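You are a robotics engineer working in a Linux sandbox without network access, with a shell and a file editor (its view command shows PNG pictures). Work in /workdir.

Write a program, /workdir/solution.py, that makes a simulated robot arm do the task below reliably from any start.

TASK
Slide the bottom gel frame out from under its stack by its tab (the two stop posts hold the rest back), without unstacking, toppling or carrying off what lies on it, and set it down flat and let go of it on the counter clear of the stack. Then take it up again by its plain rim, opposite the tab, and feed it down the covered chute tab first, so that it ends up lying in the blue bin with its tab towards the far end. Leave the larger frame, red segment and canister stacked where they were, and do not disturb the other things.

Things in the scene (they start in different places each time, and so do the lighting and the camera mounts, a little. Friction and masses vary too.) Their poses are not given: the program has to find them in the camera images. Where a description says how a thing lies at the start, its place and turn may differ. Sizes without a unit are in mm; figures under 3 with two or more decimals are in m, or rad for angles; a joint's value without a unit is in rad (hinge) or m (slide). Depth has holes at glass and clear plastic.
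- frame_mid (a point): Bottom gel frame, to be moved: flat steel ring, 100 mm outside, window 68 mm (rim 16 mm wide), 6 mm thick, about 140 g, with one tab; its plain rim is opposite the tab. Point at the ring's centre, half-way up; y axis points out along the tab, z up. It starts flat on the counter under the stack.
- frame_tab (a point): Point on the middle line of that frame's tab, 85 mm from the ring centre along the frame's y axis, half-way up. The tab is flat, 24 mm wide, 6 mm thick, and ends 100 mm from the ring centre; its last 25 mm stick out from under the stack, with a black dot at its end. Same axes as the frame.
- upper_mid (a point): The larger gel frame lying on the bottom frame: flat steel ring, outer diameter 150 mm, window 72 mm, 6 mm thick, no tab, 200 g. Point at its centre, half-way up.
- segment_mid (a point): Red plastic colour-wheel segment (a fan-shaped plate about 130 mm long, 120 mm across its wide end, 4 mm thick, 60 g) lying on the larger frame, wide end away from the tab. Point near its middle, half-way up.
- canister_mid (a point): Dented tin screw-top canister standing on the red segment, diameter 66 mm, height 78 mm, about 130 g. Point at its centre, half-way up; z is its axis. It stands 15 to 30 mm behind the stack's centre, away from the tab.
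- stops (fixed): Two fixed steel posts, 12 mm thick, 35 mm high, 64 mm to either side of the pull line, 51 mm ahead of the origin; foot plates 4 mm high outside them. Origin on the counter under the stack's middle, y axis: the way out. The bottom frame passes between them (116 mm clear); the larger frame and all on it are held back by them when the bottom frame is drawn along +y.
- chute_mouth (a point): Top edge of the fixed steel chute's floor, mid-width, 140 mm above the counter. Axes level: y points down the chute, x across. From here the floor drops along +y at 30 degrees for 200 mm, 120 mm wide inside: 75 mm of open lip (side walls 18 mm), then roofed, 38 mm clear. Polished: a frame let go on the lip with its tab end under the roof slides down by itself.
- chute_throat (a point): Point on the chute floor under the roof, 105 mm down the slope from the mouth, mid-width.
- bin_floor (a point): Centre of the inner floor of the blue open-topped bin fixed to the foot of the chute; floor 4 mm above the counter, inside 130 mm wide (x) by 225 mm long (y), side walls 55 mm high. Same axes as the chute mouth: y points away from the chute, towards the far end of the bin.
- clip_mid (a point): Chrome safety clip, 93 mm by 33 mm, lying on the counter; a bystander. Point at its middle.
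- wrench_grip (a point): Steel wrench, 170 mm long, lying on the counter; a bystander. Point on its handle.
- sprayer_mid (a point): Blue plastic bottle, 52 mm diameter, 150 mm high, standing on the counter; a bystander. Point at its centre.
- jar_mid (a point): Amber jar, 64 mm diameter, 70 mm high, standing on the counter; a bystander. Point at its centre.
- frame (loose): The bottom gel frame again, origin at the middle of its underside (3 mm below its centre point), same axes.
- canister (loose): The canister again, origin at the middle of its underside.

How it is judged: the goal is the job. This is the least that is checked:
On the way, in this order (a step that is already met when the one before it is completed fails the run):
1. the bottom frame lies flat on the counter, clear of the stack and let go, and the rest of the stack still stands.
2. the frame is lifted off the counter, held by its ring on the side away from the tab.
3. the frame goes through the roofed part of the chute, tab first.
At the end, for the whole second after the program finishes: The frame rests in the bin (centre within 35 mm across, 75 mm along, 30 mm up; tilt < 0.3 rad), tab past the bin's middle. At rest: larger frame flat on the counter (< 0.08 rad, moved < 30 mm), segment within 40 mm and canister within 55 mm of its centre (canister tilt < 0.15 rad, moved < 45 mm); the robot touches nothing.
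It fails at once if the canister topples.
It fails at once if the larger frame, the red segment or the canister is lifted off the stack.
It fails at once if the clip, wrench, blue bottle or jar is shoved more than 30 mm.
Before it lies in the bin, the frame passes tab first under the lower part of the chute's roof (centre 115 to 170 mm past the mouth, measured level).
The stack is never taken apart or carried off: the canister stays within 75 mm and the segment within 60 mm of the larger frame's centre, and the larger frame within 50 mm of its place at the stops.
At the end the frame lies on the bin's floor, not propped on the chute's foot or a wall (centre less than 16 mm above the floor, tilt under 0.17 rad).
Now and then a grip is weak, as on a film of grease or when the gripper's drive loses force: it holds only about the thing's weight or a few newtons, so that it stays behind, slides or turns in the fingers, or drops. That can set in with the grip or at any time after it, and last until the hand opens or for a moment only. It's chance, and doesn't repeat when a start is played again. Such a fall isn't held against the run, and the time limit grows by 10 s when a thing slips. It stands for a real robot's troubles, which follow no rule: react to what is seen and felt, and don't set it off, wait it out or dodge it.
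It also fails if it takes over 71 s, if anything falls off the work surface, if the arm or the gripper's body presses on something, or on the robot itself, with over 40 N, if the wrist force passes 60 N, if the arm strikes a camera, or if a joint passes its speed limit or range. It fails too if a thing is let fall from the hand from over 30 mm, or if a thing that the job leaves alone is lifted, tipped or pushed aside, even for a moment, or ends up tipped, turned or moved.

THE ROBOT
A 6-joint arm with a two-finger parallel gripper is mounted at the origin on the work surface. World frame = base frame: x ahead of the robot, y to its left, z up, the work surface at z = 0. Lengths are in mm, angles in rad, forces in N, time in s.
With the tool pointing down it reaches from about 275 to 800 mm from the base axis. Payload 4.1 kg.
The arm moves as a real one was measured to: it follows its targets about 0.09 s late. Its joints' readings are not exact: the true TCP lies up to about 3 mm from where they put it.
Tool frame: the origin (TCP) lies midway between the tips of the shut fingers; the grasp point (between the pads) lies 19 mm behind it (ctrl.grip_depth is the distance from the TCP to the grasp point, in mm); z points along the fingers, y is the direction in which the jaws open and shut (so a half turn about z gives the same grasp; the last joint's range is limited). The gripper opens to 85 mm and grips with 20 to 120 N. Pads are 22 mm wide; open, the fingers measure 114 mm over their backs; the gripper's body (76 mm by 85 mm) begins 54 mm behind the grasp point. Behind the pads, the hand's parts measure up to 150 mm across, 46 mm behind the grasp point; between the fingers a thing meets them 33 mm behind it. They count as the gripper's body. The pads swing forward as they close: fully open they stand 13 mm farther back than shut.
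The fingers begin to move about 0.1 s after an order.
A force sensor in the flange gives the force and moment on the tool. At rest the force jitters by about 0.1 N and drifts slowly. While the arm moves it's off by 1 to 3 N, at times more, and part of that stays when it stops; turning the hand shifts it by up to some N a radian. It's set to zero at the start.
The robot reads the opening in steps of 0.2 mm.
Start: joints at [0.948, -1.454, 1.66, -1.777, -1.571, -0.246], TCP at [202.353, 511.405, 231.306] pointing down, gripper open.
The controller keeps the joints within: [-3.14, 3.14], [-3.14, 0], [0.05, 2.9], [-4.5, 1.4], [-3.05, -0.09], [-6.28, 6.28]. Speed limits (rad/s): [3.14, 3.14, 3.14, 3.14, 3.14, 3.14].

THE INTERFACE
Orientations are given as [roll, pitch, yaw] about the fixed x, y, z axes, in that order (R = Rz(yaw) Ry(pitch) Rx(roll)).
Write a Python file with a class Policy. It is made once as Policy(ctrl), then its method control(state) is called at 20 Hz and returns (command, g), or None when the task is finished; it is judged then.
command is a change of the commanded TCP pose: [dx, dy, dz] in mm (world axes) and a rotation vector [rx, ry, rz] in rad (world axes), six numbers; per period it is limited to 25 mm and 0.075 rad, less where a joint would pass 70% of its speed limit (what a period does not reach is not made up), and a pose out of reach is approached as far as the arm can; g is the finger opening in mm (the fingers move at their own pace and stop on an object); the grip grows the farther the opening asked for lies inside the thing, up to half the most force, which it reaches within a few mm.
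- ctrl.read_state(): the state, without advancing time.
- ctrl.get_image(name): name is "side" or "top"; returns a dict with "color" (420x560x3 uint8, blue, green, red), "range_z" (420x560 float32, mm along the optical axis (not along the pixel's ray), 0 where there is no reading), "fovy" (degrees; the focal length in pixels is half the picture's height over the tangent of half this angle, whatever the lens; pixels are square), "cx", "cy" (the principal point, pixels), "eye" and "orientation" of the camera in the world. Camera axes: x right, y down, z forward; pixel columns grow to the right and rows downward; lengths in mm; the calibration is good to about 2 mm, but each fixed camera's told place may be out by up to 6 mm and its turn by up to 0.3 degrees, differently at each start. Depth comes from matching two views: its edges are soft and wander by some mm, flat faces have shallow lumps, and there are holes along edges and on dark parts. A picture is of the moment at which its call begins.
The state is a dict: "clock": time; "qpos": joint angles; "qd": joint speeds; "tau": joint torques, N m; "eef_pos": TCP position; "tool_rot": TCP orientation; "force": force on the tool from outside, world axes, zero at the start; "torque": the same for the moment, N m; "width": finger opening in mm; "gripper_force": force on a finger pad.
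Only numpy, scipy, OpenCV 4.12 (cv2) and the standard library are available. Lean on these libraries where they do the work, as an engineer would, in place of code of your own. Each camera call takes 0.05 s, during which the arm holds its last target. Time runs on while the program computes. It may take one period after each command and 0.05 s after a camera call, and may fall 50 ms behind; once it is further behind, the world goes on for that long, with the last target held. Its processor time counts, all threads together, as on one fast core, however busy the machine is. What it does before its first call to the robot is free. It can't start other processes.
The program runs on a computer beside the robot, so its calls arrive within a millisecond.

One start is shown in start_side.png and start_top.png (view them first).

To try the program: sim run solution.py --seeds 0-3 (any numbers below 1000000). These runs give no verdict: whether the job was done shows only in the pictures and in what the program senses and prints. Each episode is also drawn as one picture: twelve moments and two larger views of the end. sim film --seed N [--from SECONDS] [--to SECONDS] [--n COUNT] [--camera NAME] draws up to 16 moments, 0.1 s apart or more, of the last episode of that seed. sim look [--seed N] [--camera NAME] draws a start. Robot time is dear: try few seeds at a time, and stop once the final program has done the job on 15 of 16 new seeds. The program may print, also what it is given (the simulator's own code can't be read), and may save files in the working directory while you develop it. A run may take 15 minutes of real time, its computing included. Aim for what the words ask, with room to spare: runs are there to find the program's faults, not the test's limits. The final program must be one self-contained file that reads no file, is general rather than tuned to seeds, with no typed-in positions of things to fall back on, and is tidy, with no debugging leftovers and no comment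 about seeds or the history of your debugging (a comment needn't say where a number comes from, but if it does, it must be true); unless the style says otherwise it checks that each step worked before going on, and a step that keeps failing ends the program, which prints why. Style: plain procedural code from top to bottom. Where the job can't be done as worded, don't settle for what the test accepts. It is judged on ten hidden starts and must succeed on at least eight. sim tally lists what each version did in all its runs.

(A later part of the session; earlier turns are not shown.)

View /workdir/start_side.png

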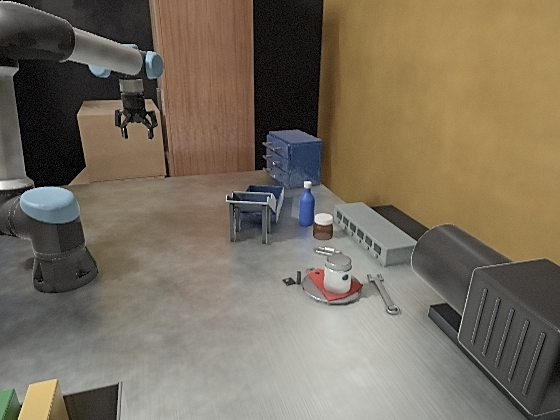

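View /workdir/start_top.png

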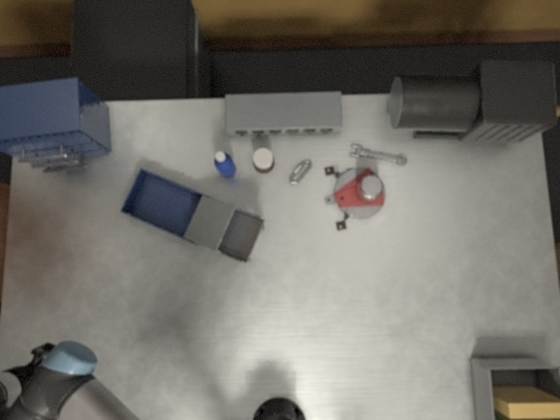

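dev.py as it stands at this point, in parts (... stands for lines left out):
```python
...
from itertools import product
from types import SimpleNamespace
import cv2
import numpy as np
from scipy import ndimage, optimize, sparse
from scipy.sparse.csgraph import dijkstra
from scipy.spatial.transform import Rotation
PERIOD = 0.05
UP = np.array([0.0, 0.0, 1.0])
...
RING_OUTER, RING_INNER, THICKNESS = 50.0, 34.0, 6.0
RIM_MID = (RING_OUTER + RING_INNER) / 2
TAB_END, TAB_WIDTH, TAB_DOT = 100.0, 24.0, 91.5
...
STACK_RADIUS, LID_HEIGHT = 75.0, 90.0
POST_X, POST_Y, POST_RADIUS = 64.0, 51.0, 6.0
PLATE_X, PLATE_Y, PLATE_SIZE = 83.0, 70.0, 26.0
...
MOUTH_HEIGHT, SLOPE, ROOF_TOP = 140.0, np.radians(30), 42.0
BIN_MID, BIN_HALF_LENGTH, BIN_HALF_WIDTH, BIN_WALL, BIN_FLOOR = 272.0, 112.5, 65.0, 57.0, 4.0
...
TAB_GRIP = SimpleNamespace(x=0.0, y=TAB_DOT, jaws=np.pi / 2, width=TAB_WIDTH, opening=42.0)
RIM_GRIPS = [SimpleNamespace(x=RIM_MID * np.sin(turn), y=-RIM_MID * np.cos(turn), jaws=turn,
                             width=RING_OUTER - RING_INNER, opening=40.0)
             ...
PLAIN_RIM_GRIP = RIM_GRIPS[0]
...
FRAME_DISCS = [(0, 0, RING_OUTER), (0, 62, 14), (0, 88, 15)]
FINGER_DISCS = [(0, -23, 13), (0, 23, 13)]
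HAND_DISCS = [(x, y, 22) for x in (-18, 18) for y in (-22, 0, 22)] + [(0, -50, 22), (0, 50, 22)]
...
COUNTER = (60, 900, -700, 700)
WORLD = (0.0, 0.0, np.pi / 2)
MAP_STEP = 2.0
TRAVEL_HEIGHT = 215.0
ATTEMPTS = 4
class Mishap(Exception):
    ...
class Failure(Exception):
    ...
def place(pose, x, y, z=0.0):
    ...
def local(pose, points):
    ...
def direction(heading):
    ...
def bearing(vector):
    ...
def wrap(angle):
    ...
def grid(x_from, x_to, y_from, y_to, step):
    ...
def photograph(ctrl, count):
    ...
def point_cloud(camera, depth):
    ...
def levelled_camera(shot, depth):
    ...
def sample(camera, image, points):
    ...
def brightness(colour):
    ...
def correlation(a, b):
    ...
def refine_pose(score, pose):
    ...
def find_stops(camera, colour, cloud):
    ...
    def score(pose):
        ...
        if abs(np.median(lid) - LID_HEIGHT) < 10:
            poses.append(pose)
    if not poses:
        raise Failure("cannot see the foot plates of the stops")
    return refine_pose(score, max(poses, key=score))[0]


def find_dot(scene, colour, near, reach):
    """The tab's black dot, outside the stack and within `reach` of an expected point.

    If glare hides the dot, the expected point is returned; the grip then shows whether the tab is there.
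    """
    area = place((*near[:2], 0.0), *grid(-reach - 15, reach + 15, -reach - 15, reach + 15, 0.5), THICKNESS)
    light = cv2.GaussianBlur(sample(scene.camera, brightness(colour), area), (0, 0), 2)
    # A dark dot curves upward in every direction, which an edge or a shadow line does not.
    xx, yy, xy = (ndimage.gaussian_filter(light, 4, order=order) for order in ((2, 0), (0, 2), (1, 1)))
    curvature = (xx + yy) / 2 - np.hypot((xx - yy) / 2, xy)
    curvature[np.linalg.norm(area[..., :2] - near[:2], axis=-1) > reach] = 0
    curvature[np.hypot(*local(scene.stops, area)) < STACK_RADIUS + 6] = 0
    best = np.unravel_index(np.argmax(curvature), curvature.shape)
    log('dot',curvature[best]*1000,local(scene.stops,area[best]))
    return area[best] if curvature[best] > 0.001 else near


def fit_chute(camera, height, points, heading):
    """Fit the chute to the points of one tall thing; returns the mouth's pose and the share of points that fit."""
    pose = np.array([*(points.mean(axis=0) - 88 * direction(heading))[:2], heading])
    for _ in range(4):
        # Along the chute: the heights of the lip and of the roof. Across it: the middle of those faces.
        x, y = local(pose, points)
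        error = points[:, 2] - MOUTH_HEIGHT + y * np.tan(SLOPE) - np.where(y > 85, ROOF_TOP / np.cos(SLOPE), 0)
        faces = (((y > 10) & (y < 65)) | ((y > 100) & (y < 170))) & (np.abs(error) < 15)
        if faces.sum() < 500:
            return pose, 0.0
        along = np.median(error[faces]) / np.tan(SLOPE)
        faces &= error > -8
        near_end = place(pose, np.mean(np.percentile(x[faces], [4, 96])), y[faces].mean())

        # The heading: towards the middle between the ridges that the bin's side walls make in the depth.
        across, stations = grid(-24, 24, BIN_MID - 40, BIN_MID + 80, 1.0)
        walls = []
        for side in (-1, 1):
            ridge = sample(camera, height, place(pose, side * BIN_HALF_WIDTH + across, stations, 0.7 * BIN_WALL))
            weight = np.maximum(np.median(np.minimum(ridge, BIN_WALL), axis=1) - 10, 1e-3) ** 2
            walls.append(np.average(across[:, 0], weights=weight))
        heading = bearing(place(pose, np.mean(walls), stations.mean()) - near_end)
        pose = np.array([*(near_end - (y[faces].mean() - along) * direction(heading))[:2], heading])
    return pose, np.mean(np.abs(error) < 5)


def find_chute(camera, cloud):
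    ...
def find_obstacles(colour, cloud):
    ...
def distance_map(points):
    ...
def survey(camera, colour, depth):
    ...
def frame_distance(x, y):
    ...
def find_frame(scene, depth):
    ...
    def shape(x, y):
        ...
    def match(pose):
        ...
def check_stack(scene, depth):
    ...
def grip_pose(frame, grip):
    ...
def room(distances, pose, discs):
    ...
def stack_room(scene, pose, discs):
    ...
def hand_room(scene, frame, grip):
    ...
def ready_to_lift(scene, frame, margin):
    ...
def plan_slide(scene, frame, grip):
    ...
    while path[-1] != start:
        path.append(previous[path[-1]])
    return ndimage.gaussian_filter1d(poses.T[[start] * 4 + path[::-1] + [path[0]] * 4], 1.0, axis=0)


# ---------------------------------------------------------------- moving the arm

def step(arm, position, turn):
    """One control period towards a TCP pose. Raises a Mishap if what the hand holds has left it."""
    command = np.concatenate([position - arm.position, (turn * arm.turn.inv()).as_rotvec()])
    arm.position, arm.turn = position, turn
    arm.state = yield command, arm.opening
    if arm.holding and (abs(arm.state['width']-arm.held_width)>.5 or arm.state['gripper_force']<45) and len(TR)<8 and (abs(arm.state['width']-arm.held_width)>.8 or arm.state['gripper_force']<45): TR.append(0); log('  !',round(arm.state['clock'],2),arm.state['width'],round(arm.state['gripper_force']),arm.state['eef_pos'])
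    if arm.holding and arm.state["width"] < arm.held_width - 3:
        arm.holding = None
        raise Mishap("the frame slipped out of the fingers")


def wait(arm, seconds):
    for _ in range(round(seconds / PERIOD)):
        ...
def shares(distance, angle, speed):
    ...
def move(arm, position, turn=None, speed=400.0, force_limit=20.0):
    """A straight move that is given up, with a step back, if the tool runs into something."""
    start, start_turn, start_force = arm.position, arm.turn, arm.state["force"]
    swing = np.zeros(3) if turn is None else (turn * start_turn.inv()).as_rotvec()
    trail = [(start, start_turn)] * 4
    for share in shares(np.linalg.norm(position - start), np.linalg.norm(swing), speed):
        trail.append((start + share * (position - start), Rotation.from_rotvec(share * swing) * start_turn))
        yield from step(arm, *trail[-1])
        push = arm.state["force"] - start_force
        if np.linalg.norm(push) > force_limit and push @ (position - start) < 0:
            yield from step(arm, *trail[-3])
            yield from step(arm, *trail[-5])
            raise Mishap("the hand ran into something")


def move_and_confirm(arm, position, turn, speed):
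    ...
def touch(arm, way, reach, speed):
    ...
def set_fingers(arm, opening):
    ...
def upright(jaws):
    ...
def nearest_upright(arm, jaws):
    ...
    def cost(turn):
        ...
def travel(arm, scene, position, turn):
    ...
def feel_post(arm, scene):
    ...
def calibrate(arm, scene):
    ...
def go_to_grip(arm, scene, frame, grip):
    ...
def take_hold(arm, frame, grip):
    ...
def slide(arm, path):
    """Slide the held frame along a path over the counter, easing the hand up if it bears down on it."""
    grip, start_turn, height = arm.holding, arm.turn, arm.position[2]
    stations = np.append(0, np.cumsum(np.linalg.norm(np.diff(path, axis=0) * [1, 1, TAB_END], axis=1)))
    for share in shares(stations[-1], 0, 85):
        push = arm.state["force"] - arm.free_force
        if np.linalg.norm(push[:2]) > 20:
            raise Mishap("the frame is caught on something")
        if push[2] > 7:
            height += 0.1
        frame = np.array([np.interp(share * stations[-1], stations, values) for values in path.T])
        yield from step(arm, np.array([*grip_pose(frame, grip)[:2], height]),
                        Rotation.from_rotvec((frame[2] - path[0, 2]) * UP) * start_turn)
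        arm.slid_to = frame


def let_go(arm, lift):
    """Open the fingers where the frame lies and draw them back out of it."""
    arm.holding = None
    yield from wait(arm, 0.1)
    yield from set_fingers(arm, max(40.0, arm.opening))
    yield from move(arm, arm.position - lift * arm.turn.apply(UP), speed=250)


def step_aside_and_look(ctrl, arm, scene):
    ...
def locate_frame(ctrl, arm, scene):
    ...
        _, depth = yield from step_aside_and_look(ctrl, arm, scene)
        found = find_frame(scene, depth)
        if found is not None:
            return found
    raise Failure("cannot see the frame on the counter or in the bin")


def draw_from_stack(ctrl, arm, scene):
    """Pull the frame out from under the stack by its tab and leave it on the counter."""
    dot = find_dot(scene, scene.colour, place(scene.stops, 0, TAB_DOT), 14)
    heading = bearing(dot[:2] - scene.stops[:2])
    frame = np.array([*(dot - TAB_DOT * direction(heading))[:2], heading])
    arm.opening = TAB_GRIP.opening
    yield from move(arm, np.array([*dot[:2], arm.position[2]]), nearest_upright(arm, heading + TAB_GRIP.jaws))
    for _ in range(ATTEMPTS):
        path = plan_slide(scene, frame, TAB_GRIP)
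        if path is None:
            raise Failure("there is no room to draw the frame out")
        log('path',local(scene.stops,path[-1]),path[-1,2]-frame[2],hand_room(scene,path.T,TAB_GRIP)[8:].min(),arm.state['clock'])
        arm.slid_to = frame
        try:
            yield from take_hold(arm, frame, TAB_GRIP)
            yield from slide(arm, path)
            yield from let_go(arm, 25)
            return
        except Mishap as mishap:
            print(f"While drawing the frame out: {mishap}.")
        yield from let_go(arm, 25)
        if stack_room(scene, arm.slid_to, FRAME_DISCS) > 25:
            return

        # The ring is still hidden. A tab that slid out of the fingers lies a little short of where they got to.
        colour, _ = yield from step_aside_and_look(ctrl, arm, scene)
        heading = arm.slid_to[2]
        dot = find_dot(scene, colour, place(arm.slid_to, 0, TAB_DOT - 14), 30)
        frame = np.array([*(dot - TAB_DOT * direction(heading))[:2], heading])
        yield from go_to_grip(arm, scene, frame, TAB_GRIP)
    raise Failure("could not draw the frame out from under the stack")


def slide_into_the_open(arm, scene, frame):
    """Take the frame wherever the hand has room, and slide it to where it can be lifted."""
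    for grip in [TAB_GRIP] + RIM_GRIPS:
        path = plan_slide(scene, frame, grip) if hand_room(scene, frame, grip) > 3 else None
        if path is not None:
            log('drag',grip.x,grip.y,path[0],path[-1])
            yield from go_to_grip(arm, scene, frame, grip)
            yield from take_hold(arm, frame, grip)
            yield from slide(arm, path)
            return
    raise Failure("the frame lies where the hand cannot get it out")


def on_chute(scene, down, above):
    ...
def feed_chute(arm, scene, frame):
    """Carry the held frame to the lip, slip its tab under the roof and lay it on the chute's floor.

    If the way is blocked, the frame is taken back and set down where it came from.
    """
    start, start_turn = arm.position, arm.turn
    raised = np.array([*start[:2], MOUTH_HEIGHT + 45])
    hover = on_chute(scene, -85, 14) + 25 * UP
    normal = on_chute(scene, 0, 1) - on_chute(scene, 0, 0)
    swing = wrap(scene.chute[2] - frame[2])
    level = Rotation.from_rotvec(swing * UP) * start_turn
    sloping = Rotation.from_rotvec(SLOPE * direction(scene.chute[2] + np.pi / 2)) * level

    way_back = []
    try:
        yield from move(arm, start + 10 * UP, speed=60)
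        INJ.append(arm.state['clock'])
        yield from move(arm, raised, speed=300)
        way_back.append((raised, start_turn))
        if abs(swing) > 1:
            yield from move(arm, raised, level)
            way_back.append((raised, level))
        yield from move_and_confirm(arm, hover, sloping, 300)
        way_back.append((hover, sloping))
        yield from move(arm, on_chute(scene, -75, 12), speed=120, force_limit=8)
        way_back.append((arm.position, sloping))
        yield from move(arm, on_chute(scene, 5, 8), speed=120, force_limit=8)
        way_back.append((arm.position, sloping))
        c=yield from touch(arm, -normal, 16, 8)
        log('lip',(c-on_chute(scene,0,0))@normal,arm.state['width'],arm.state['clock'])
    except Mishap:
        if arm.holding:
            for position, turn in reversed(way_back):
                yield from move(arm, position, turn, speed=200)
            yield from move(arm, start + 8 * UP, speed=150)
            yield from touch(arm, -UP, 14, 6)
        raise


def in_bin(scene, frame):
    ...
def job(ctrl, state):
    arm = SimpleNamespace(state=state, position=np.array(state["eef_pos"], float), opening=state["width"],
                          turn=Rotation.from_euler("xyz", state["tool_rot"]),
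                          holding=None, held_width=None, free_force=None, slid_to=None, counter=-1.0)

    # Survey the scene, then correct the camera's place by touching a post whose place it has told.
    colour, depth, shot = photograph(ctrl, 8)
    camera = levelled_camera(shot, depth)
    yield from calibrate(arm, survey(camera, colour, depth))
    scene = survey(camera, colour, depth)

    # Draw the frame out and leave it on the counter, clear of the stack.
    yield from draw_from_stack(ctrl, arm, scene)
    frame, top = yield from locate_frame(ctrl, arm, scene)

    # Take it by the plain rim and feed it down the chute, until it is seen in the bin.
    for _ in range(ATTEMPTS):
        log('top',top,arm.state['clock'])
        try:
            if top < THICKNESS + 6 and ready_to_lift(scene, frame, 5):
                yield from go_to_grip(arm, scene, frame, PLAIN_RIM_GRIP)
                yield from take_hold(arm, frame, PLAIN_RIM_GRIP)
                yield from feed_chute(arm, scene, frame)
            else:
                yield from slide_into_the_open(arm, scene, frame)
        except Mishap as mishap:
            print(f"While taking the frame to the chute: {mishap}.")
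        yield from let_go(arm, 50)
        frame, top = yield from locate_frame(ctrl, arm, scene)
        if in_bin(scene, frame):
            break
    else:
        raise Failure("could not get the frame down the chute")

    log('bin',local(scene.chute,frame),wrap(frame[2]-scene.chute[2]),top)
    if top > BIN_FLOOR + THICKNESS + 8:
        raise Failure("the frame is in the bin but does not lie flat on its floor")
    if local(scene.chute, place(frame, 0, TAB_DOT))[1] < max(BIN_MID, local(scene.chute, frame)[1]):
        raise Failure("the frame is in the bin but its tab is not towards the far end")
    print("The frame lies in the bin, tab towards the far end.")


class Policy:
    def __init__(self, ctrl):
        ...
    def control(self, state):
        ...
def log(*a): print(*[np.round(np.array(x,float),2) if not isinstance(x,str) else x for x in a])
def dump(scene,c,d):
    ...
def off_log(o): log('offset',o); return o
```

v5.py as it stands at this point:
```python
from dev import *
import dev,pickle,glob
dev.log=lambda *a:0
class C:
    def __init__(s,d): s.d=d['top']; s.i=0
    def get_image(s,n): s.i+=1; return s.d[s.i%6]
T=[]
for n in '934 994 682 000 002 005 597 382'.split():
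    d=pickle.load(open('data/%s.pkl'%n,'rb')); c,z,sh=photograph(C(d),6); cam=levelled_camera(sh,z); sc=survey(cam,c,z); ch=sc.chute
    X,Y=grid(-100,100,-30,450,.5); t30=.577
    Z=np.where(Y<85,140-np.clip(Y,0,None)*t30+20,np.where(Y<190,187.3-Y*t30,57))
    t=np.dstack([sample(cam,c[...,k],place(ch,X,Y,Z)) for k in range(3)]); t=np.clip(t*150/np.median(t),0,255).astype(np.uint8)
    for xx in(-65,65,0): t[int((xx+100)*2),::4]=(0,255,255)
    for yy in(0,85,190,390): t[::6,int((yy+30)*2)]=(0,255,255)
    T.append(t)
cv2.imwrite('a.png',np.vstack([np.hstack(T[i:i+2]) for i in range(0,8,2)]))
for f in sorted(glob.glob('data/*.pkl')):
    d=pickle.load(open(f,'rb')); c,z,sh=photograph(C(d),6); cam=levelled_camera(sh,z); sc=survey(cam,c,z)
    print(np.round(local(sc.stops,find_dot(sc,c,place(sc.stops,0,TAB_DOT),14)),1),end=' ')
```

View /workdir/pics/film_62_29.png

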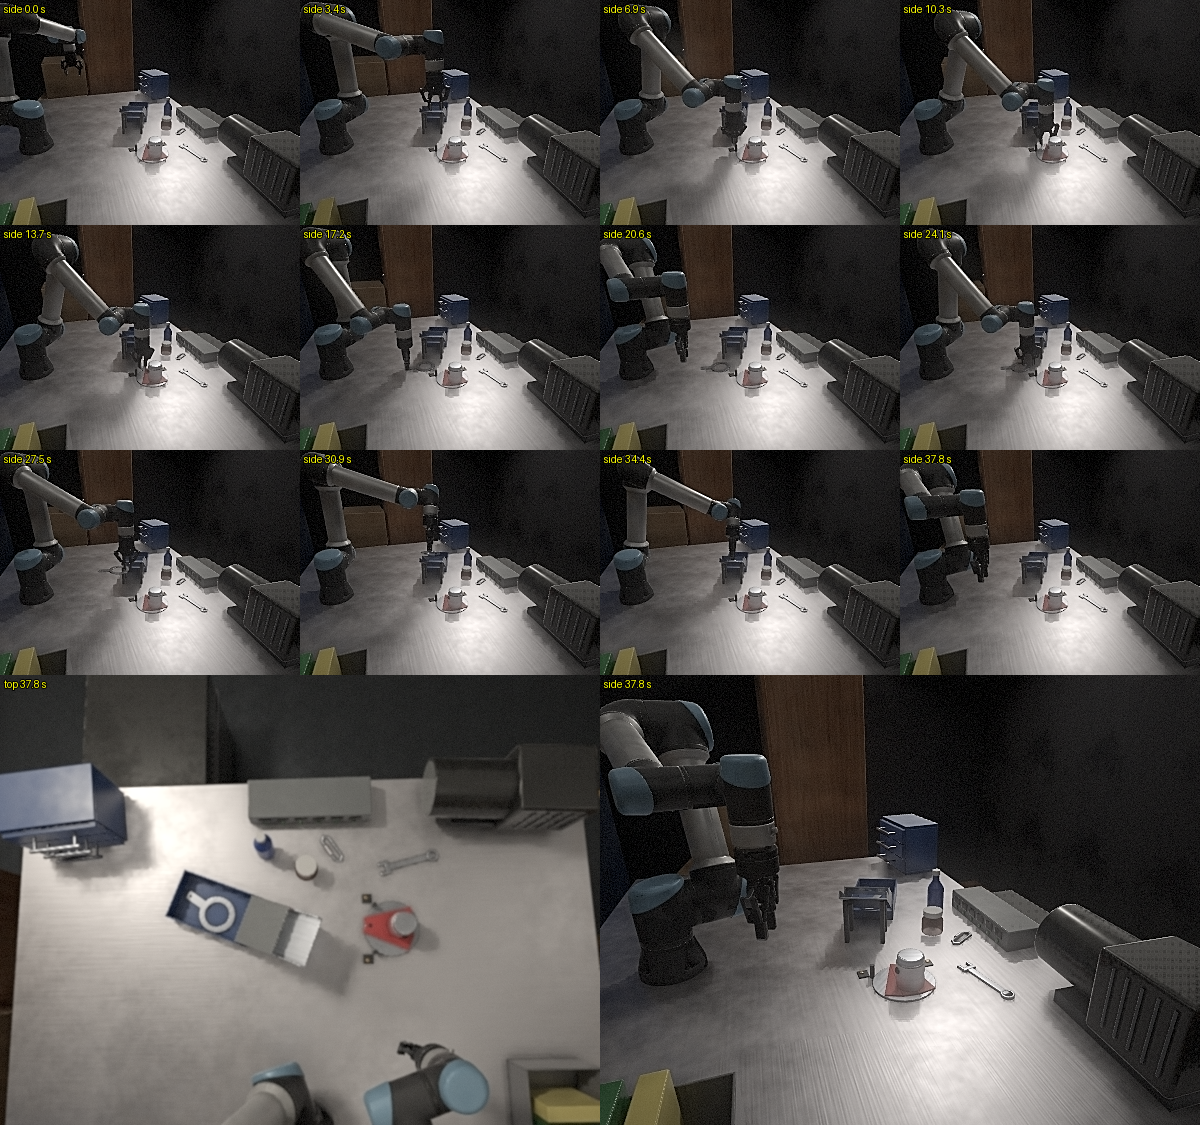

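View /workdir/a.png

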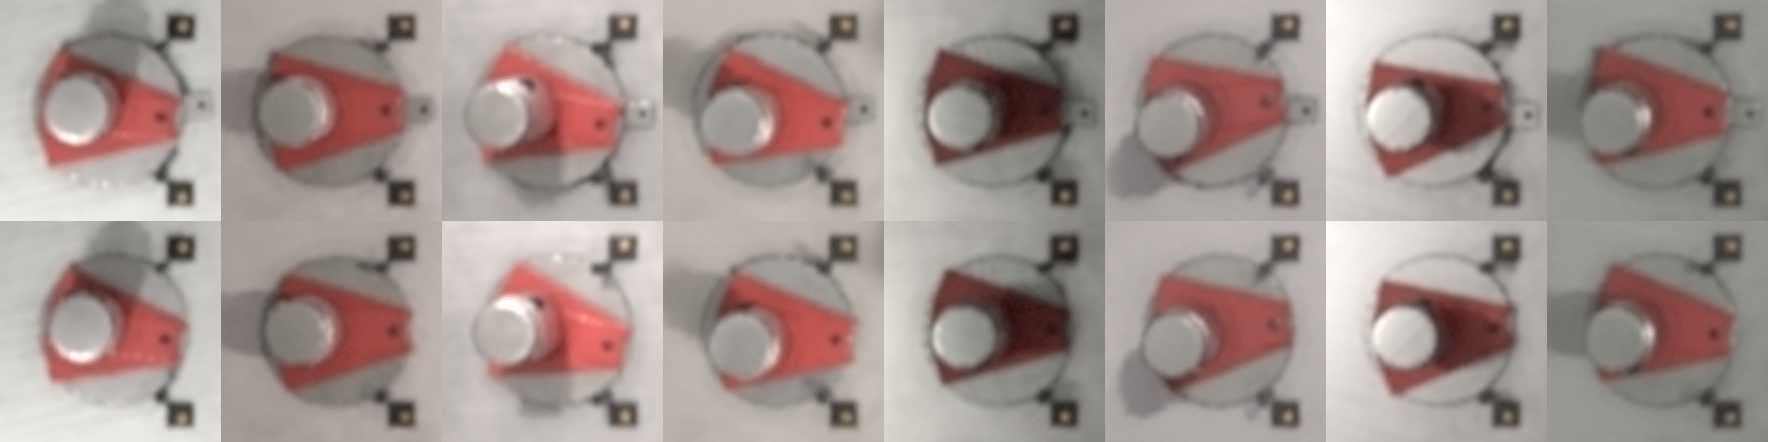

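```bash
cd /workdir; python3 - <<'E'
s=open('dev.py').read()
a=s.replace("    arm.state = yield command, arm.opening\n","""    if arm.holding and 'T' not in globals(): globals()['T']=arm.state['clock']+(abs(arm.position[0])*7.3%1)*2.6; log('inject at',T-arm.state['clock'])
    drop = arm.holding and 0<arm.state['clock']-T<0.9
    arm.state = yield command, 26 if drop else arm.opening
""").replace("len(TR)<8","len(TR)<1")
open('inj_tab.py','w').write(a)
a=s.replace("    arm.state = yield command, arm.opening\n","""    if arm.holding and INJ and 'T' not in globals() and np.linalg.norm(arm.position-HV[0])<HV[1]: globals()['T']=arm.state['clock']; log('inject at',HV[1])
    drop = arm.holding and 'T' in globals() and 0<=arm.state['clock']-T<0.25
    arm.state = yield command, 19 if drop else arm.opening
""").replace("    way_back = []\n","    way_back = []; HV[:]=[hover,10+(abs(start[0])*7.3%1)*70]\n").replace("len(TR)<8","len(TR)<1")+"HV=[]\n"
open('inj_ch.py','w').write(a)
a=s.replace("on_chute(scene, 5, 8), speed","on_chute(scene, 5, 8)+(22*direction(scene.chute[2]+np.pi/2) if len(INJ)==1 else 0), speed").replace("len(TR)<8","len(TR)<2")
open('inj_blk.py','w').write(a)
E
sim run inj_tab.py --seeds 40-42 | grep -v -E "chute \[|lid|offset"; sim run inj_ch.py --seeds 43-46| grep -v -E "chute \[|lid|offset"; sim run inj_blk.py --seeds 47| grep -v -E "chute \[|lid|offset"
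```

```text
seed 40: stopped at 71.00 s: out of time (71.0 s, 0.56 s of it while the program computed)
  peaks (forces smoothed over 0.04 s; joint_speed as a share of its limit): {'wrist_N': 18.07, 'joint_speed': 0.53}
  printed:
    dot 3.01 [ 2.97 92.17]
    path [-19.98 180.72] 0.17 29.43 8.77
    hold 21.25 -0.04 59.28 12.12
    inject at 0.41
      ! 12.72 25.67 0.0 [ 605.64 -299.84    2.95]
    While drawing the frame out: the frame slipped out of the fingers.
    dot 0.0 [-57.6  174.93]
    path [-10.16 178.75] 0.17 30.68 18.42
    hold 14.96 -0.09 0.0 21.78
    While drawing the frame out: the fingers closed to 15.0 mm, which is not the frame.
    dot 0.69 [ -9.07 108.97]
    path [-10.35 174.75] 0.17 31.0 26.48
    hold 14.96 -0.11 0.0 29.88
    While drawing the frame out: the fingers closed to 15.0 mm, which is not the frame.
    dot 2.98 [  3.6  101.84]
    path [-17.62 180.34] 0.17 28.76 34.88
    hold 21.25 -0.08 58.98 38.22
    frame [ 615.99 -219.72    1.3 ] 0.84
    top 6.24 44.02
    hold 12.58 0.08 59.61 50.29
    While taking the frame to the chute: the hand ran into something.
    resync [-1.26  2.26  0.37]
    frame [ 615.24 -217.32    1.28] 0.81
    top 6.04 60.99
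    hold 12.58 0.06 59.25 66.51
seed 41: ran (49.43 s, 0.63 s of it while the program computed)
  peaks (forces smoothed over 0.04 s; joint_speed as a share of its limit): {'wrist_N': 11.68, 'joint_speed': 0.54}
  printed:
    dot 2.58 [ 0.97 91.24]
    path [ -0.   179.74] 0.0 37.06 8.77
    hold 21.25 -0.37 58.65 12.17
    inject at 0.03
      ! 12.37 25.67 0.0 [ 504.29 -240.05    2.63]
    While drawing the frame out: the frame slipped out of the fingers.
    dot 2.32 [ 1.61 91.3 ]
    path [  0.64 179.8 ] 0.0 37.06 17.27
    hold 21.25 -0.43 58.62 20.57
    frame [ 483.02 -159.22    1.83] 0.87
    top 5.96 26.12
    hold 12.58 -0.27 59.95 32.29
    While taking the frame to the chute: the frame slipped out of the fingers.
    frame [ 484.14 -158.36    1.82] 0.85
    top 5.45 34.69
    hold 12.58 -0.27 59.22 39.88
    lip 2.43 12.58 45.08
    frame [661.6  254.77   1.07] 0.84
    bin [ -8.28 287.8 ] -0.08 10.26
    The frame lies in the bin, tab towards the far end.
seed 42: ran (51.2 s, 0.65 s of it while the program computed)
  peaks (forces smoothed over 0.04 s; joint_speed as a share of its limit): {'wrist_N': 11.01, 'joint_speed': 0.57}
  printed:
    dot 2.47 [-3.93 92.76]
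    path [-50.06 171.34] 1.05 24.52 8.81
    hold 21.25 -0.53 58.54 12.29
    inject at 0.89
      ! 13.34 25.67 0.0 [ 471.82 -176.02    2.47]
    While drawing the frame out: the frame slipped out of the fingers.
    dot 0.0 [-76.18 202.06]
    path [-33.9  172.06] 0.87 24.39 17.94
    hold 14.96 -0.62 0.0 21.34
    While drawing the frame out: the fingers closed to 15.0 mm, which is not the frame.
    dot 2.42 [-14.74 115.7 ]
    path [-44.41 173.57] 0.7 23.65 24.99
    hold 20.91 -0.51 59.02 28.29
    frame [ 439.86 -126.3     2.73] 0.84
    top 6.72 34.14
    hold 12.58 -0.3 59.34 40.41
    lip 0.94 12.58 47.16
    frame [487.25 250.81   1.48] 0.85
    bin [-10.95 284.18] 0.01 10.27
    The frame lies in the bin, tab towards the far end.
seed 40 drawn, picture: /workdir/pics/film_67_40.png
seed 41 drawn, picture: /workdir/pics/film_67_41.png
seed 42 drawn, picture: /workdir/pics/film_67_42.png
3 run
seed 43: ran (46.03 s, 0.68 s of it while the program computed)
  peaks (forces smoothed over 0.04 s; joint_speed as a share of its limit): {'wrist_N': 8.34, 'joint_speed': 0.63}
  printed:
    dot 3.89 [ 2.36 90.53]
    path [ -0.02 179.06] 0.0 44.38 9.21
    hold 21.25 -0.38 58.63 12.62
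    frame [ 457.76 -208.26    1.77] 0.84
    top 5.3 17.92
    hold 12.75 -0.25 59.6 24.1
    inject at 27.95
      ! 26.2 18.19 0.0 [431.03 -91.16 215.03]
    While taking the frame to the chute: the frame slipped out of the fingers.
    frame [ 393.34 -155.66    3.07] 0.85
    top 6.08 28.8
    hold 12.58 -0.35 59.11 34.83
    lip 2.87 12.58 41.78
    frame [453.02 279.45   1.49] 0.83
    bin [  0.67 282.33] -0.0 10.64
    The frame lies in the bin, tab towards the far end.
seed 44: ran (57.77 s, 0.82 s of it while the program computed)
  peaks (forces smoothed over 0.04 s; joint_speed as a share of its limit): {'wrist_N': 12.21, 'joint_speed': 0.66}
  printed:
    dot 2.71 [ 0.22 91.95]
    path [  0.   180.45] 0.0 45.92 8.94
    hold 21.25 -0.33 58.59 12.34
    frame [ 506.41 -169.62    2.02] 0.83
    top 5.88 17.59
    hold 12.58 -0.16 58.8 23.82
    inject at 29.69
      ! 26.62 18.02 0.0 [424.7   80.38 217.34]
    While taking the frame to the chute: the frame slipped out of the fingers.
    frame [410.8   99.63   4.31] 0.84
    top 6.46 29.47
    drag 0.0 91.5 [410.8   99.63   4.31] [383.83  41.56   4.31]
    hold 21.42 -0.79 58.5 35.48
    frame [383.68  40.91   4.31] 0.84
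    top 6.33 38.58
    hold 12.58 -0.44 58.32 44.47
    lip 3.3 12.58 53.27
    frame [500.29 443.22   1.3 ] 0.84
    bin [ -5.77 286.79] -0.02 9.61
    The frame lies in the bin, tab towards the far end.
seed 45: ran (48.6 s, 0.65 s of it while the program computed)
  peaks (forces smoothed over 0.04 s; joint_speed as a share of its limit): {'wrist_N': 16.42, 'joint_speed': 0.57}
  printed:
    dot 2.74 [-0.33 92.13]
    path [-50.   170.63] 0.52 22.72 8.95
    hold 21.25 -0.37 58.59 12.36
    frame [ 481.81 -102.38    2.37] 0.82
    top 6.5 18.11
    hold 12.58 -0.23 59.12 24.32
    inject at 40.42
      ! 27.93 18.02 0.0 [449.02 -46.34 211.8 ]
    While taking the frame to the chute: the frame slipped out of the fingers.
    frame [384.03 -59.8    3.96] 0.84
    top 6.25 30.38
    hold 12.58 -0.51 59.22 35.88
    lip 3.19 12.58 44.53
    frame [585.73 291.63   1.02] 0.83
    bin [ -7.28 283.85] -0.08 10.16
    The frame lies in the bin, tab towards the far end.
seed 46: ran (55.63 s, 0.82 s of it while the program computed)
  peaks (forces smoothed over 0.04 s; joint_speed as a share of its limit): {'wrist_N': 12.22, 'joint_speed': 0.65}
  printed:
    dot 2.98 [-0.59 90.55]
    path [  0.01 179.05] 0.0 44.52 8.78
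    hold 21.25 -0.27 58.62 12.2
    frame [ 541.14 -195.95    1.65] 0.84
    top 5.87 17.7
    hold 12.58 -0.08 58.95 23.93
      ! 24.83 9.35 0.0 [ 544.74 -238.03  111.89]
    While taking the frame to the chute: the frame slipped out of the fingers.
    frame [ 538.33 -147.62    1.59] 0.83
    top 5.89 27.08
    hold 12.58 -0.17 59.93 32.5
    inject at 42.51
    While taking the frame to the chute: the frame slipped out of the fingers.
    frame [363.99  -0.87   2.93] 0.83
    top 6.08 37.9
    hold 12.58 -0.49 59.2 43.75
    lip 1.62 12.58 51.1
    frame [555.16 389.38   1.38] 0.79
    bin [  6.26 284.54] 0.23 10.36
    The frame lies in the bin, tab towards the far end.
seed 43 drawn, picture: /workdir/pics/film_71_43.png
seed 44 drawn, picture: /workdir/pics/film_71_44.png
seed 45 drawn, picture: /workdir/pics/film_71_45.png
seed 46 drawn, picture: /workdir/pics/film_71_46.png
4 run
seed 47: ran (52.14 s, 0.69 s of it while the program computed)
  peaks (forces smoothed over 0.04 s; joint_speed as a share of its limit): {'wrist_N': 15.61, 'joint_speed': 0.58}
  printed:
    dot 3.71 [-1.49 91.29]
    path [  0.   179.81] 0.0 45.19 8.94
    hold 21.25 -0.62 58.51 12.42
      ! 14.07 22.95 22.0 [455.02 -60.81   2.4 ]
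      ! 14.12 23.12 18.0 [455.57 -56.63   2.36]
    frame [457.79 -54.04   1.44] 0.86
    top 5.02 18.12
    hold 12.58 -0.43 59.12 24.75
    While taking the frame to the chute: the hand ran into something.
    frame [458.91 -54.12   1.4 ] 0.87
    top 5.28 36.9
    hold 12.58 -0.44 59.16 42.37
    lip 2.18 12.58 47.62
    frame [547.8  435.74   0.43] 0.83
    bin [ -9.26 288.77] -0.68 10.25
    The frame lies in the bin, tab towards the far end.
seed 47 drawn, picture: /workdir/pics/film_72_47.png
1 run
```

```bash
cd /workdir; sim film --seed 40 --from 52.4 --to 55.5 --n 9 --camera side; sim film --seed 40 --from 52.4 --to 55.5 --n 9 --camera top; ls -t pics | head -3
```

```text
picture: /workdir/pics/part_1_40.png
picture: /workdir/pics/part_2_40.png
part_2_40.png
part_1_40.png
film_72_47.png
```

View /workdir/pics/part_1_40.png

View /workdir/pics/part_2_40.png

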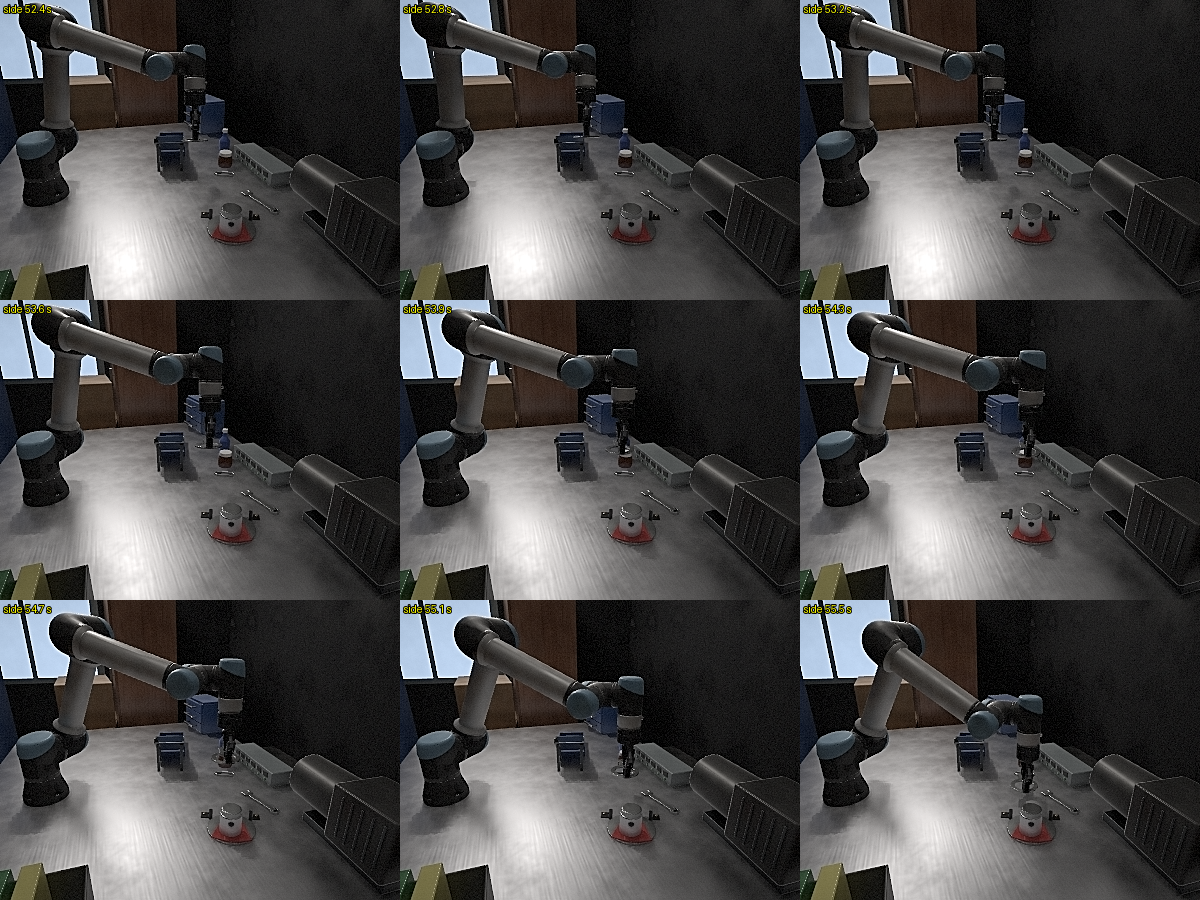

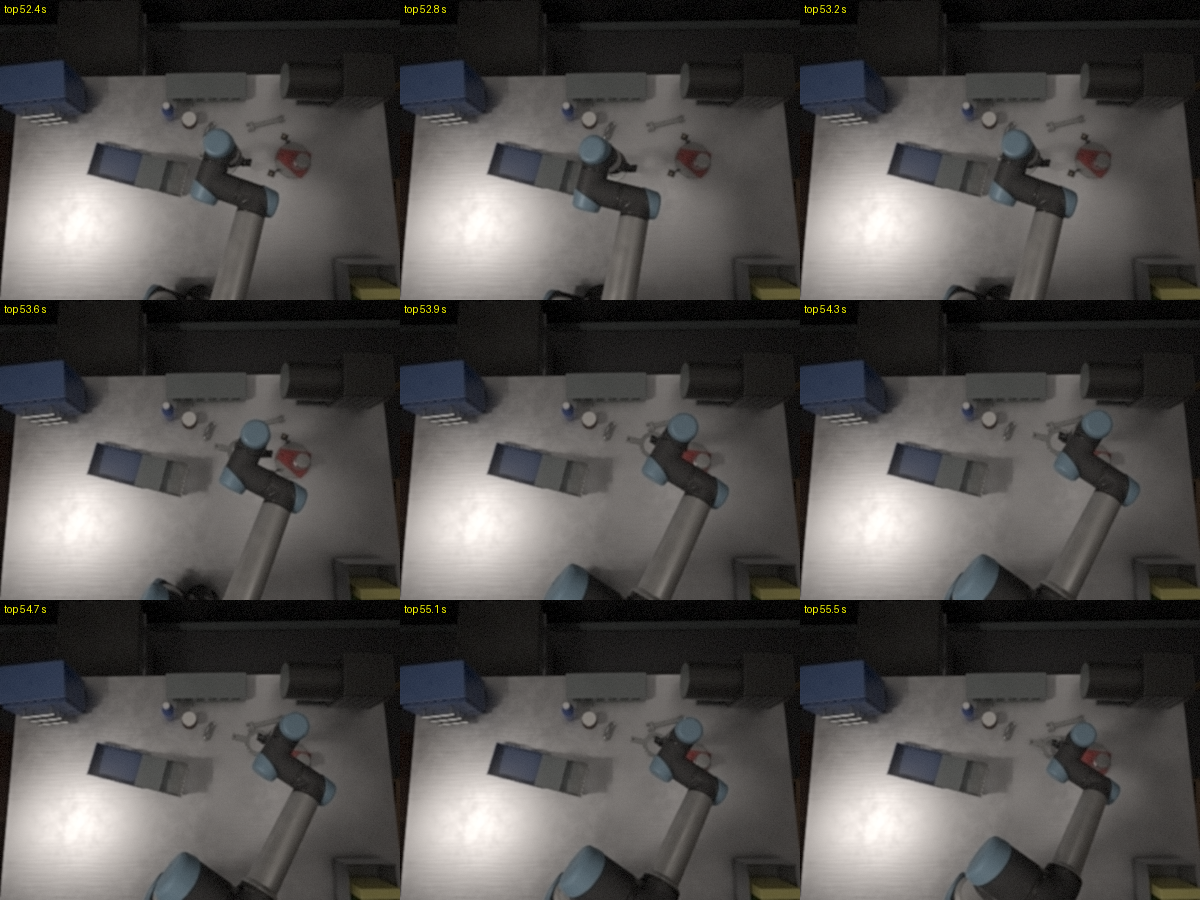

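```bash
cd /workdir; python3 - <<'E'
s=open('dev.py').read()
def rep(a,b):
    global s
    assert s.count(a)>=1,a
    s=s.replace(a,b)
def cut(a,b,new):
    global s
    i=s.index(a); j=s.index(b,i); s=s[:i]+new+s[j:]
cut("def find_dot","def fit_chute",'''def find_dot(scene, colour, track):
    """The tab's black dot, outside the stack and close to one of the points of `track`, or None."""
    low, high = track.min(axis=0) - 30, track.max(axis=0) + 30
    area = place(WORLD, *grid(low[0], high[0], low[1], high[1], 0.5), THICKNESS)
    light = sample(scene.camera, brightness(colour), area)
    # A dark dot curves upward in every direction, which an edge or a shadow line does not.
    xx, yy, xy = (ndimage.gaussian_filter(light, 4.5, order=order) for order in ((2, 0), (0, 2), (1, 1)))
    curvature = (xx + yy) / 2 - np.hypot((xx - yy) / 2, xy)
    spots = (curvature > 0.001) & (np.hypot(*local(scene.stops, area)) > STACK_RADIUS + 6)
    spots[spots] = np.linalg.norm(area[spots][:, None, :2] - track[:, :2], axis=-1).min(axis=1) < 15
    if spots.any(): log('dot',curvature[spots].max()*1000,local(scene.stops,area[spots][np.argmax(curvature[spots])]))
    return area[spots][np.argmax(curvature[spots])] if spots.any() else None


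''')
cut("def step(arm","    if arm.holding and (abs",'''def step(arm, position, turn):
    """One control period towards a TCP pose. Raises a Mishap if what the hand holds has left it."""
    shift, swing = position - arm.position, (turn * arm.turn.inv()).as_rotvec()
    excess = max(1.0, np.linalg.norm(shift) / 24, np.linalg.norm(swing) / 0.07)
    arm.position, arm.turn = arm.position + shift / excess, Rotation.from_rotvec(swing / excess) * arm.turn
    command = np.concatenate([shift, swing]) / excess
    arm.state = yield command, arm.opening
''')
rep('''            yield from step(arm, *trail[-3])
            yield from step(arm, *trail[-5])
''','''            for _ in range(4):
                yield from step(arm, *trail[-5])
''')
rep("        arm.slid_to = frame\n\n\ndef let_go","\n\ndef let_go")
rep(" slid_to=None,","")
cut("def draw_from_stack","def slide_into_the_open",'''def draw_from_stack(ctrl, arm, scene):
    """Pull the frame out by its tab and leave it on the counter; returns its pose and top height as seen there."""
    # If glare hides the dot, the tab is sought on the pull line; the grip shows whether it is there.
    dot = find_dot(scene, scene.colour, place(scene.stops, 0, TAB_DOT)[None])
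    if dot is None:
        dot = place(scene.stops, 0, TAB_DOT)
    heading = bearing(dot[:2] - scene.stops[:2])
    arm.opening = TAB_GRIP.opening
    yield from move(arm, np.array([*dot[:2], arm.position[2]]), nearest_upright(arm, heading + TAB_GRIP.jaws))

    for attempt in range(ATTEMPTS):
        frame = np.array([*(dot - TAB_DOT * direction(heading))[:2], heading])
        path = plan_slide(scene, frame, TAB_GRIP)
        if path is None:
            raise Failure("there is no room to draw the frame out")
        log('path',local(scene.stops,path[-1]),path[-1,2]-frame[2],hand_room(scene,path.T,TAB_GRIP)[8:].min(),arm.state['clock'])
        try:
            if attempt > 0:
                yield from go_to_grip(arm, scene, frame, TAB_GRIP)
            yield from take_hold(arm, frame, TAB_GRIP)
            yield from slide(arm, path)
        except Mishap as mishap:
            print(f"While drawing the frame out: {mishap}.")
        yield from let_go(arm, 25)

        colour, depth = yield from step_aside_and_look(ctrl, arm, scene)
        found = find_frame(scene, depth)
        if found is not None and stack_room(scene, found[0], FRAME_DISCS) > 5:
            return found

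        # The frame has stayed behind, partly under the stack, with its tab somewhere along the way.
        track = place(path.T, 0, TAB_DOT)
        dot = find_dot(scene, colour, track)
        if dot is None:
            raise Failure("the frame is not out of the stack and its tab cannot be seen")
        heading = path[np.argmin(np.linalg.norm((track - dot)[:, :2], axis=1)), 2]
    raise Failure("could not draw the frame out from under the stack")


''')
rep('''    yield from draw_from_stack(ctrl, arm, scene)
    frame, top = yield from locate_frame(ctrl, arm, scene)
''','''    frame, top = yield from draw_from_stack(ctrl, arm, scene)
''')
rep('''    raised = np.array([*start[:2], MOUTH_HEIGHT + 45])
    hover = on_chute(scene, -85, 14) + 25 * UP
''','''    entry = on_chute(scene, -85, 12)
    hover = entry + 5 * UP
    raised = np.array([*start[:2], hover[2]])
''')
cut("        yield from move_and_confirm(arm, hover, sloping","        yield from move(arm, on_chute(scene, 5, 8)",'''        # It stays level until it is in line with the chute, so that the tab cannot dip onto a side wall.
        yield from move_and_confirm(arm, hover, level, 300)
        way_back.append((hover, level))
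        yield from move(arm, entry, sloping)
        way_back.append((entry, sloping))
''')
open('dev.py','w').write(s)
a=s.replace("    arm.state = yield command, arm.opening\n","""    if arm.holding and 'T' not in globals(): globals()['T']=arm.state['clock']+(abs(arm.position[0])*7.3%1)*2.6; log('inject at',T-arm.state['clock'])
    drop = arm.holding and 0<arm.state['clock']-T<0.9
    arm.state = yield command, 26 if drop else arm.opening
""").replace("len(TR)<8","len(TR)<1")
open('inj_tab.py','w').write(a)
E
python3 - <<'E'
import sys; sys.path.insert(0,'/workdir')
import os; os.chdir('/workdir')
from dev import *
import dev,pickle,glob
L=[];dev.log=lambda *a:L.append(a)
class C:
    def __init__(s,d): s.d=d['top']; s.i=0
    def get_image(s,n): s.i+=1; return s.d[s.i%6]
for f in sorted(glob.glob('data/*.pkl')):
    d=pickle.load(open(f,'rb')); c,z,sh=photograph(C(d),6); cam=levelled_camera(sh,z); sc=survey(cam,c,z)
    find_dot(sc,c,place(sc.stops,0,TAB_DOT)[None]); print(round(L[-1][1],1),find_dot(sc,c,place(sc.stops,0,np.arange(125,190,10.))),end=' ')
E
sim run inj_tab.py --seeds 40,42,48,49 | grep -v -E "chute \[|lid|offset"
```

```text
3.8 None 3.3 None 3.1 None 4.0 None 3.4 None 3.2 None 3.6 None 2.5 None 3.6 None 3.9 None 2.7 None 3.0 None 3.6 None 2.2 None 2.5 None 3.3 None 3.8 None 2.1 None 3.5 None 3.7 None 2.8 None 2.8 None 2.6 None 3.5 None 3.9 None 3.6 None 2.7 None 2.4 None 3.5 None 2.5 None 3.2 None 3.7 None 2.9 None 2.9 None 2.2 None 2.8 None seed 40: ran (44.98 s, 0.72 s of it while the program computed)
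  peaks (forces smoothed over 0.04 s; joint_speed as a share of its limit): {'wrist_N': 6.63, 'joint_speed': 0.58}
  printed:
    dot 3.01 [ 2.97 92.17]
    path [-19.98 180.72] 0.17 29.43 8.75
    hold 21.25 -0.04 59.28 12.11
    inject at 0.41
      ! 12.71 25.67 0.0 [ 605.64 -299.84    2.95]
    While drawing the frame out: the frame slipped out of the fingers.
    frame [ 579.06 -357.63    5.67] 0.62
    dot 2.93 [  3.65 101.09]
    path [-19.29 179.63] 0.17 29.05 16.21
    hold 21.25 -0.08 59.25 22.26
    frame [ 614.92 -219.3     1.3 ] 0.83
    top 6.02 28.06
    hold 12.58 0.07 59.27 34.28
    lip 1.3 12.58 40.53
    frame [547.12 318.92   1.34] 0.84
    bin [ -2.07 268.49] 0.02 10.39
    The frame lies in the bin, tab towards the far end.
seed 42: ran (44.03 s, 0.78 s of it while the program computed)
  peaks (forces smoothed over 0.04 s; joint_speed as a share of its limit): {'wrist_N': 10.91, 'joint_speed': 0.61}
  printed:
    dot 2.48 [-3.93 92.76]
    path [-50.06 171.34] 1.05 23.61 8.8
    hold 21.25 -0.54 58.54 12.25
    inject at 1.28
      ! 13.7 25.67 0.0 [ 462.93 -154.91    2.46]
    While drawing the frame out: the frame slipped out of the fingers.
    frame [ 501.11 -179.98    3.93] 0.38
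    dot 2.61 [-18.89 137.84]
    path [-49.2  168.48] 0.87 22.72 16.6
    hold 21.25 -0.6 58.53 21.89
    frame [ 436.71 -128.59    2.73] 0.83
    top 7.0 27.04
    hold 12.92 -0.34 58.53 33.21
    lip 1.01 12.75 39.96
    frame [490.28 255.09   1.47] 0.84
    bin [ -8.4  288.95] 0.0 10.4
    The frame lies in the bin, tab towards the far end.
seed 48: ran (42.63 s, 0.78 s of it while the program computed)
  peaks (forces smoothed over 0.04 s; joint_speed as a share of its limit): {'wrist_N': 16.47, 'joint_speed': 0.61}
  printed:
    dot 4.42 [ 0.51 92.49]
    path [  0.01 181.  ] 0.0 46.44 9.04
    hold 21.25 -0.61 58.53 12.51
    inject at 2.1
      ! 14.81 25.67 0.0 [ 394.83 -126.33    2.35]
    While drawing the frame out: the frame slipped out of the fingers.
    frame [ 398.82 -215.46    1.59] 0.79
    top 5.81 17.96
    drag 0.0 91.5 [ 398.82 -215.46    1.59] [ 398.41 -175.47    1.59]
    hold 21.08 -0.71 58.51 23.31
    frame [ 397.69 -177.05    1.56] 0.84
    top 6.19 26.21
    hold 12.58 -0.47 59.25 32.42
    lip 1.97 12.58 38.08
    frame [617.02 250.59   1.1 ] 0.83
    bin [-12.32 268.47] -0.17 10.52
    The frame lies in the bin, tab towards the far end.
seed 49: ran (42.5 s, 0.75 s of it while the program computed)
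  peaks (forces smoothed over 0.04 s; joint_speed as a share of its limit): {'wrist_N': 14.32, 'joint_speed': 0.54}
  printed:
    dot 3.42 [-3.4  90.29]
    path [  0.04 178.86] 0.0 44.09 8.18
    hold 21.42 -0.57 58.57 11.64
    inject at 1.23
      ! 13.04 25.67 0.0 [477.64 -75.12   2.41]
    While drawing the frame out: the frame slipped out of the fingers.
    frame [ 506.74 -159.88    1.87] 0.6
    dot 3.4 [ -2.93 149.48]
    path [  0.51 178.04] 0.0 83.22 16.19
    hold 21.42 -0.62 58.54 21.42
    frame [477.18 -47.37   1.85] 0.85
    top 5.6 25.92
    hold 12.58 -0.38 61.3 32.13
    lip 1.34 12.58 37.98
    frame [578.73 428.44   1.02] 0.83
    bin [-11.99 273.9 ] -0.08 10.78
    The frame lies in the bin, tab towards the far end.
seed 40 drawn, picture: /workdir/pics/film_76_40.png
seed 42 drawn, picture: /workdir/pics/film_76_42.png
seed 48 drawn, picture: /workdir/pics/film_76_48.png
seed 49 drawn, picture: /workdir/pics/film_76_49.png
4 run
```

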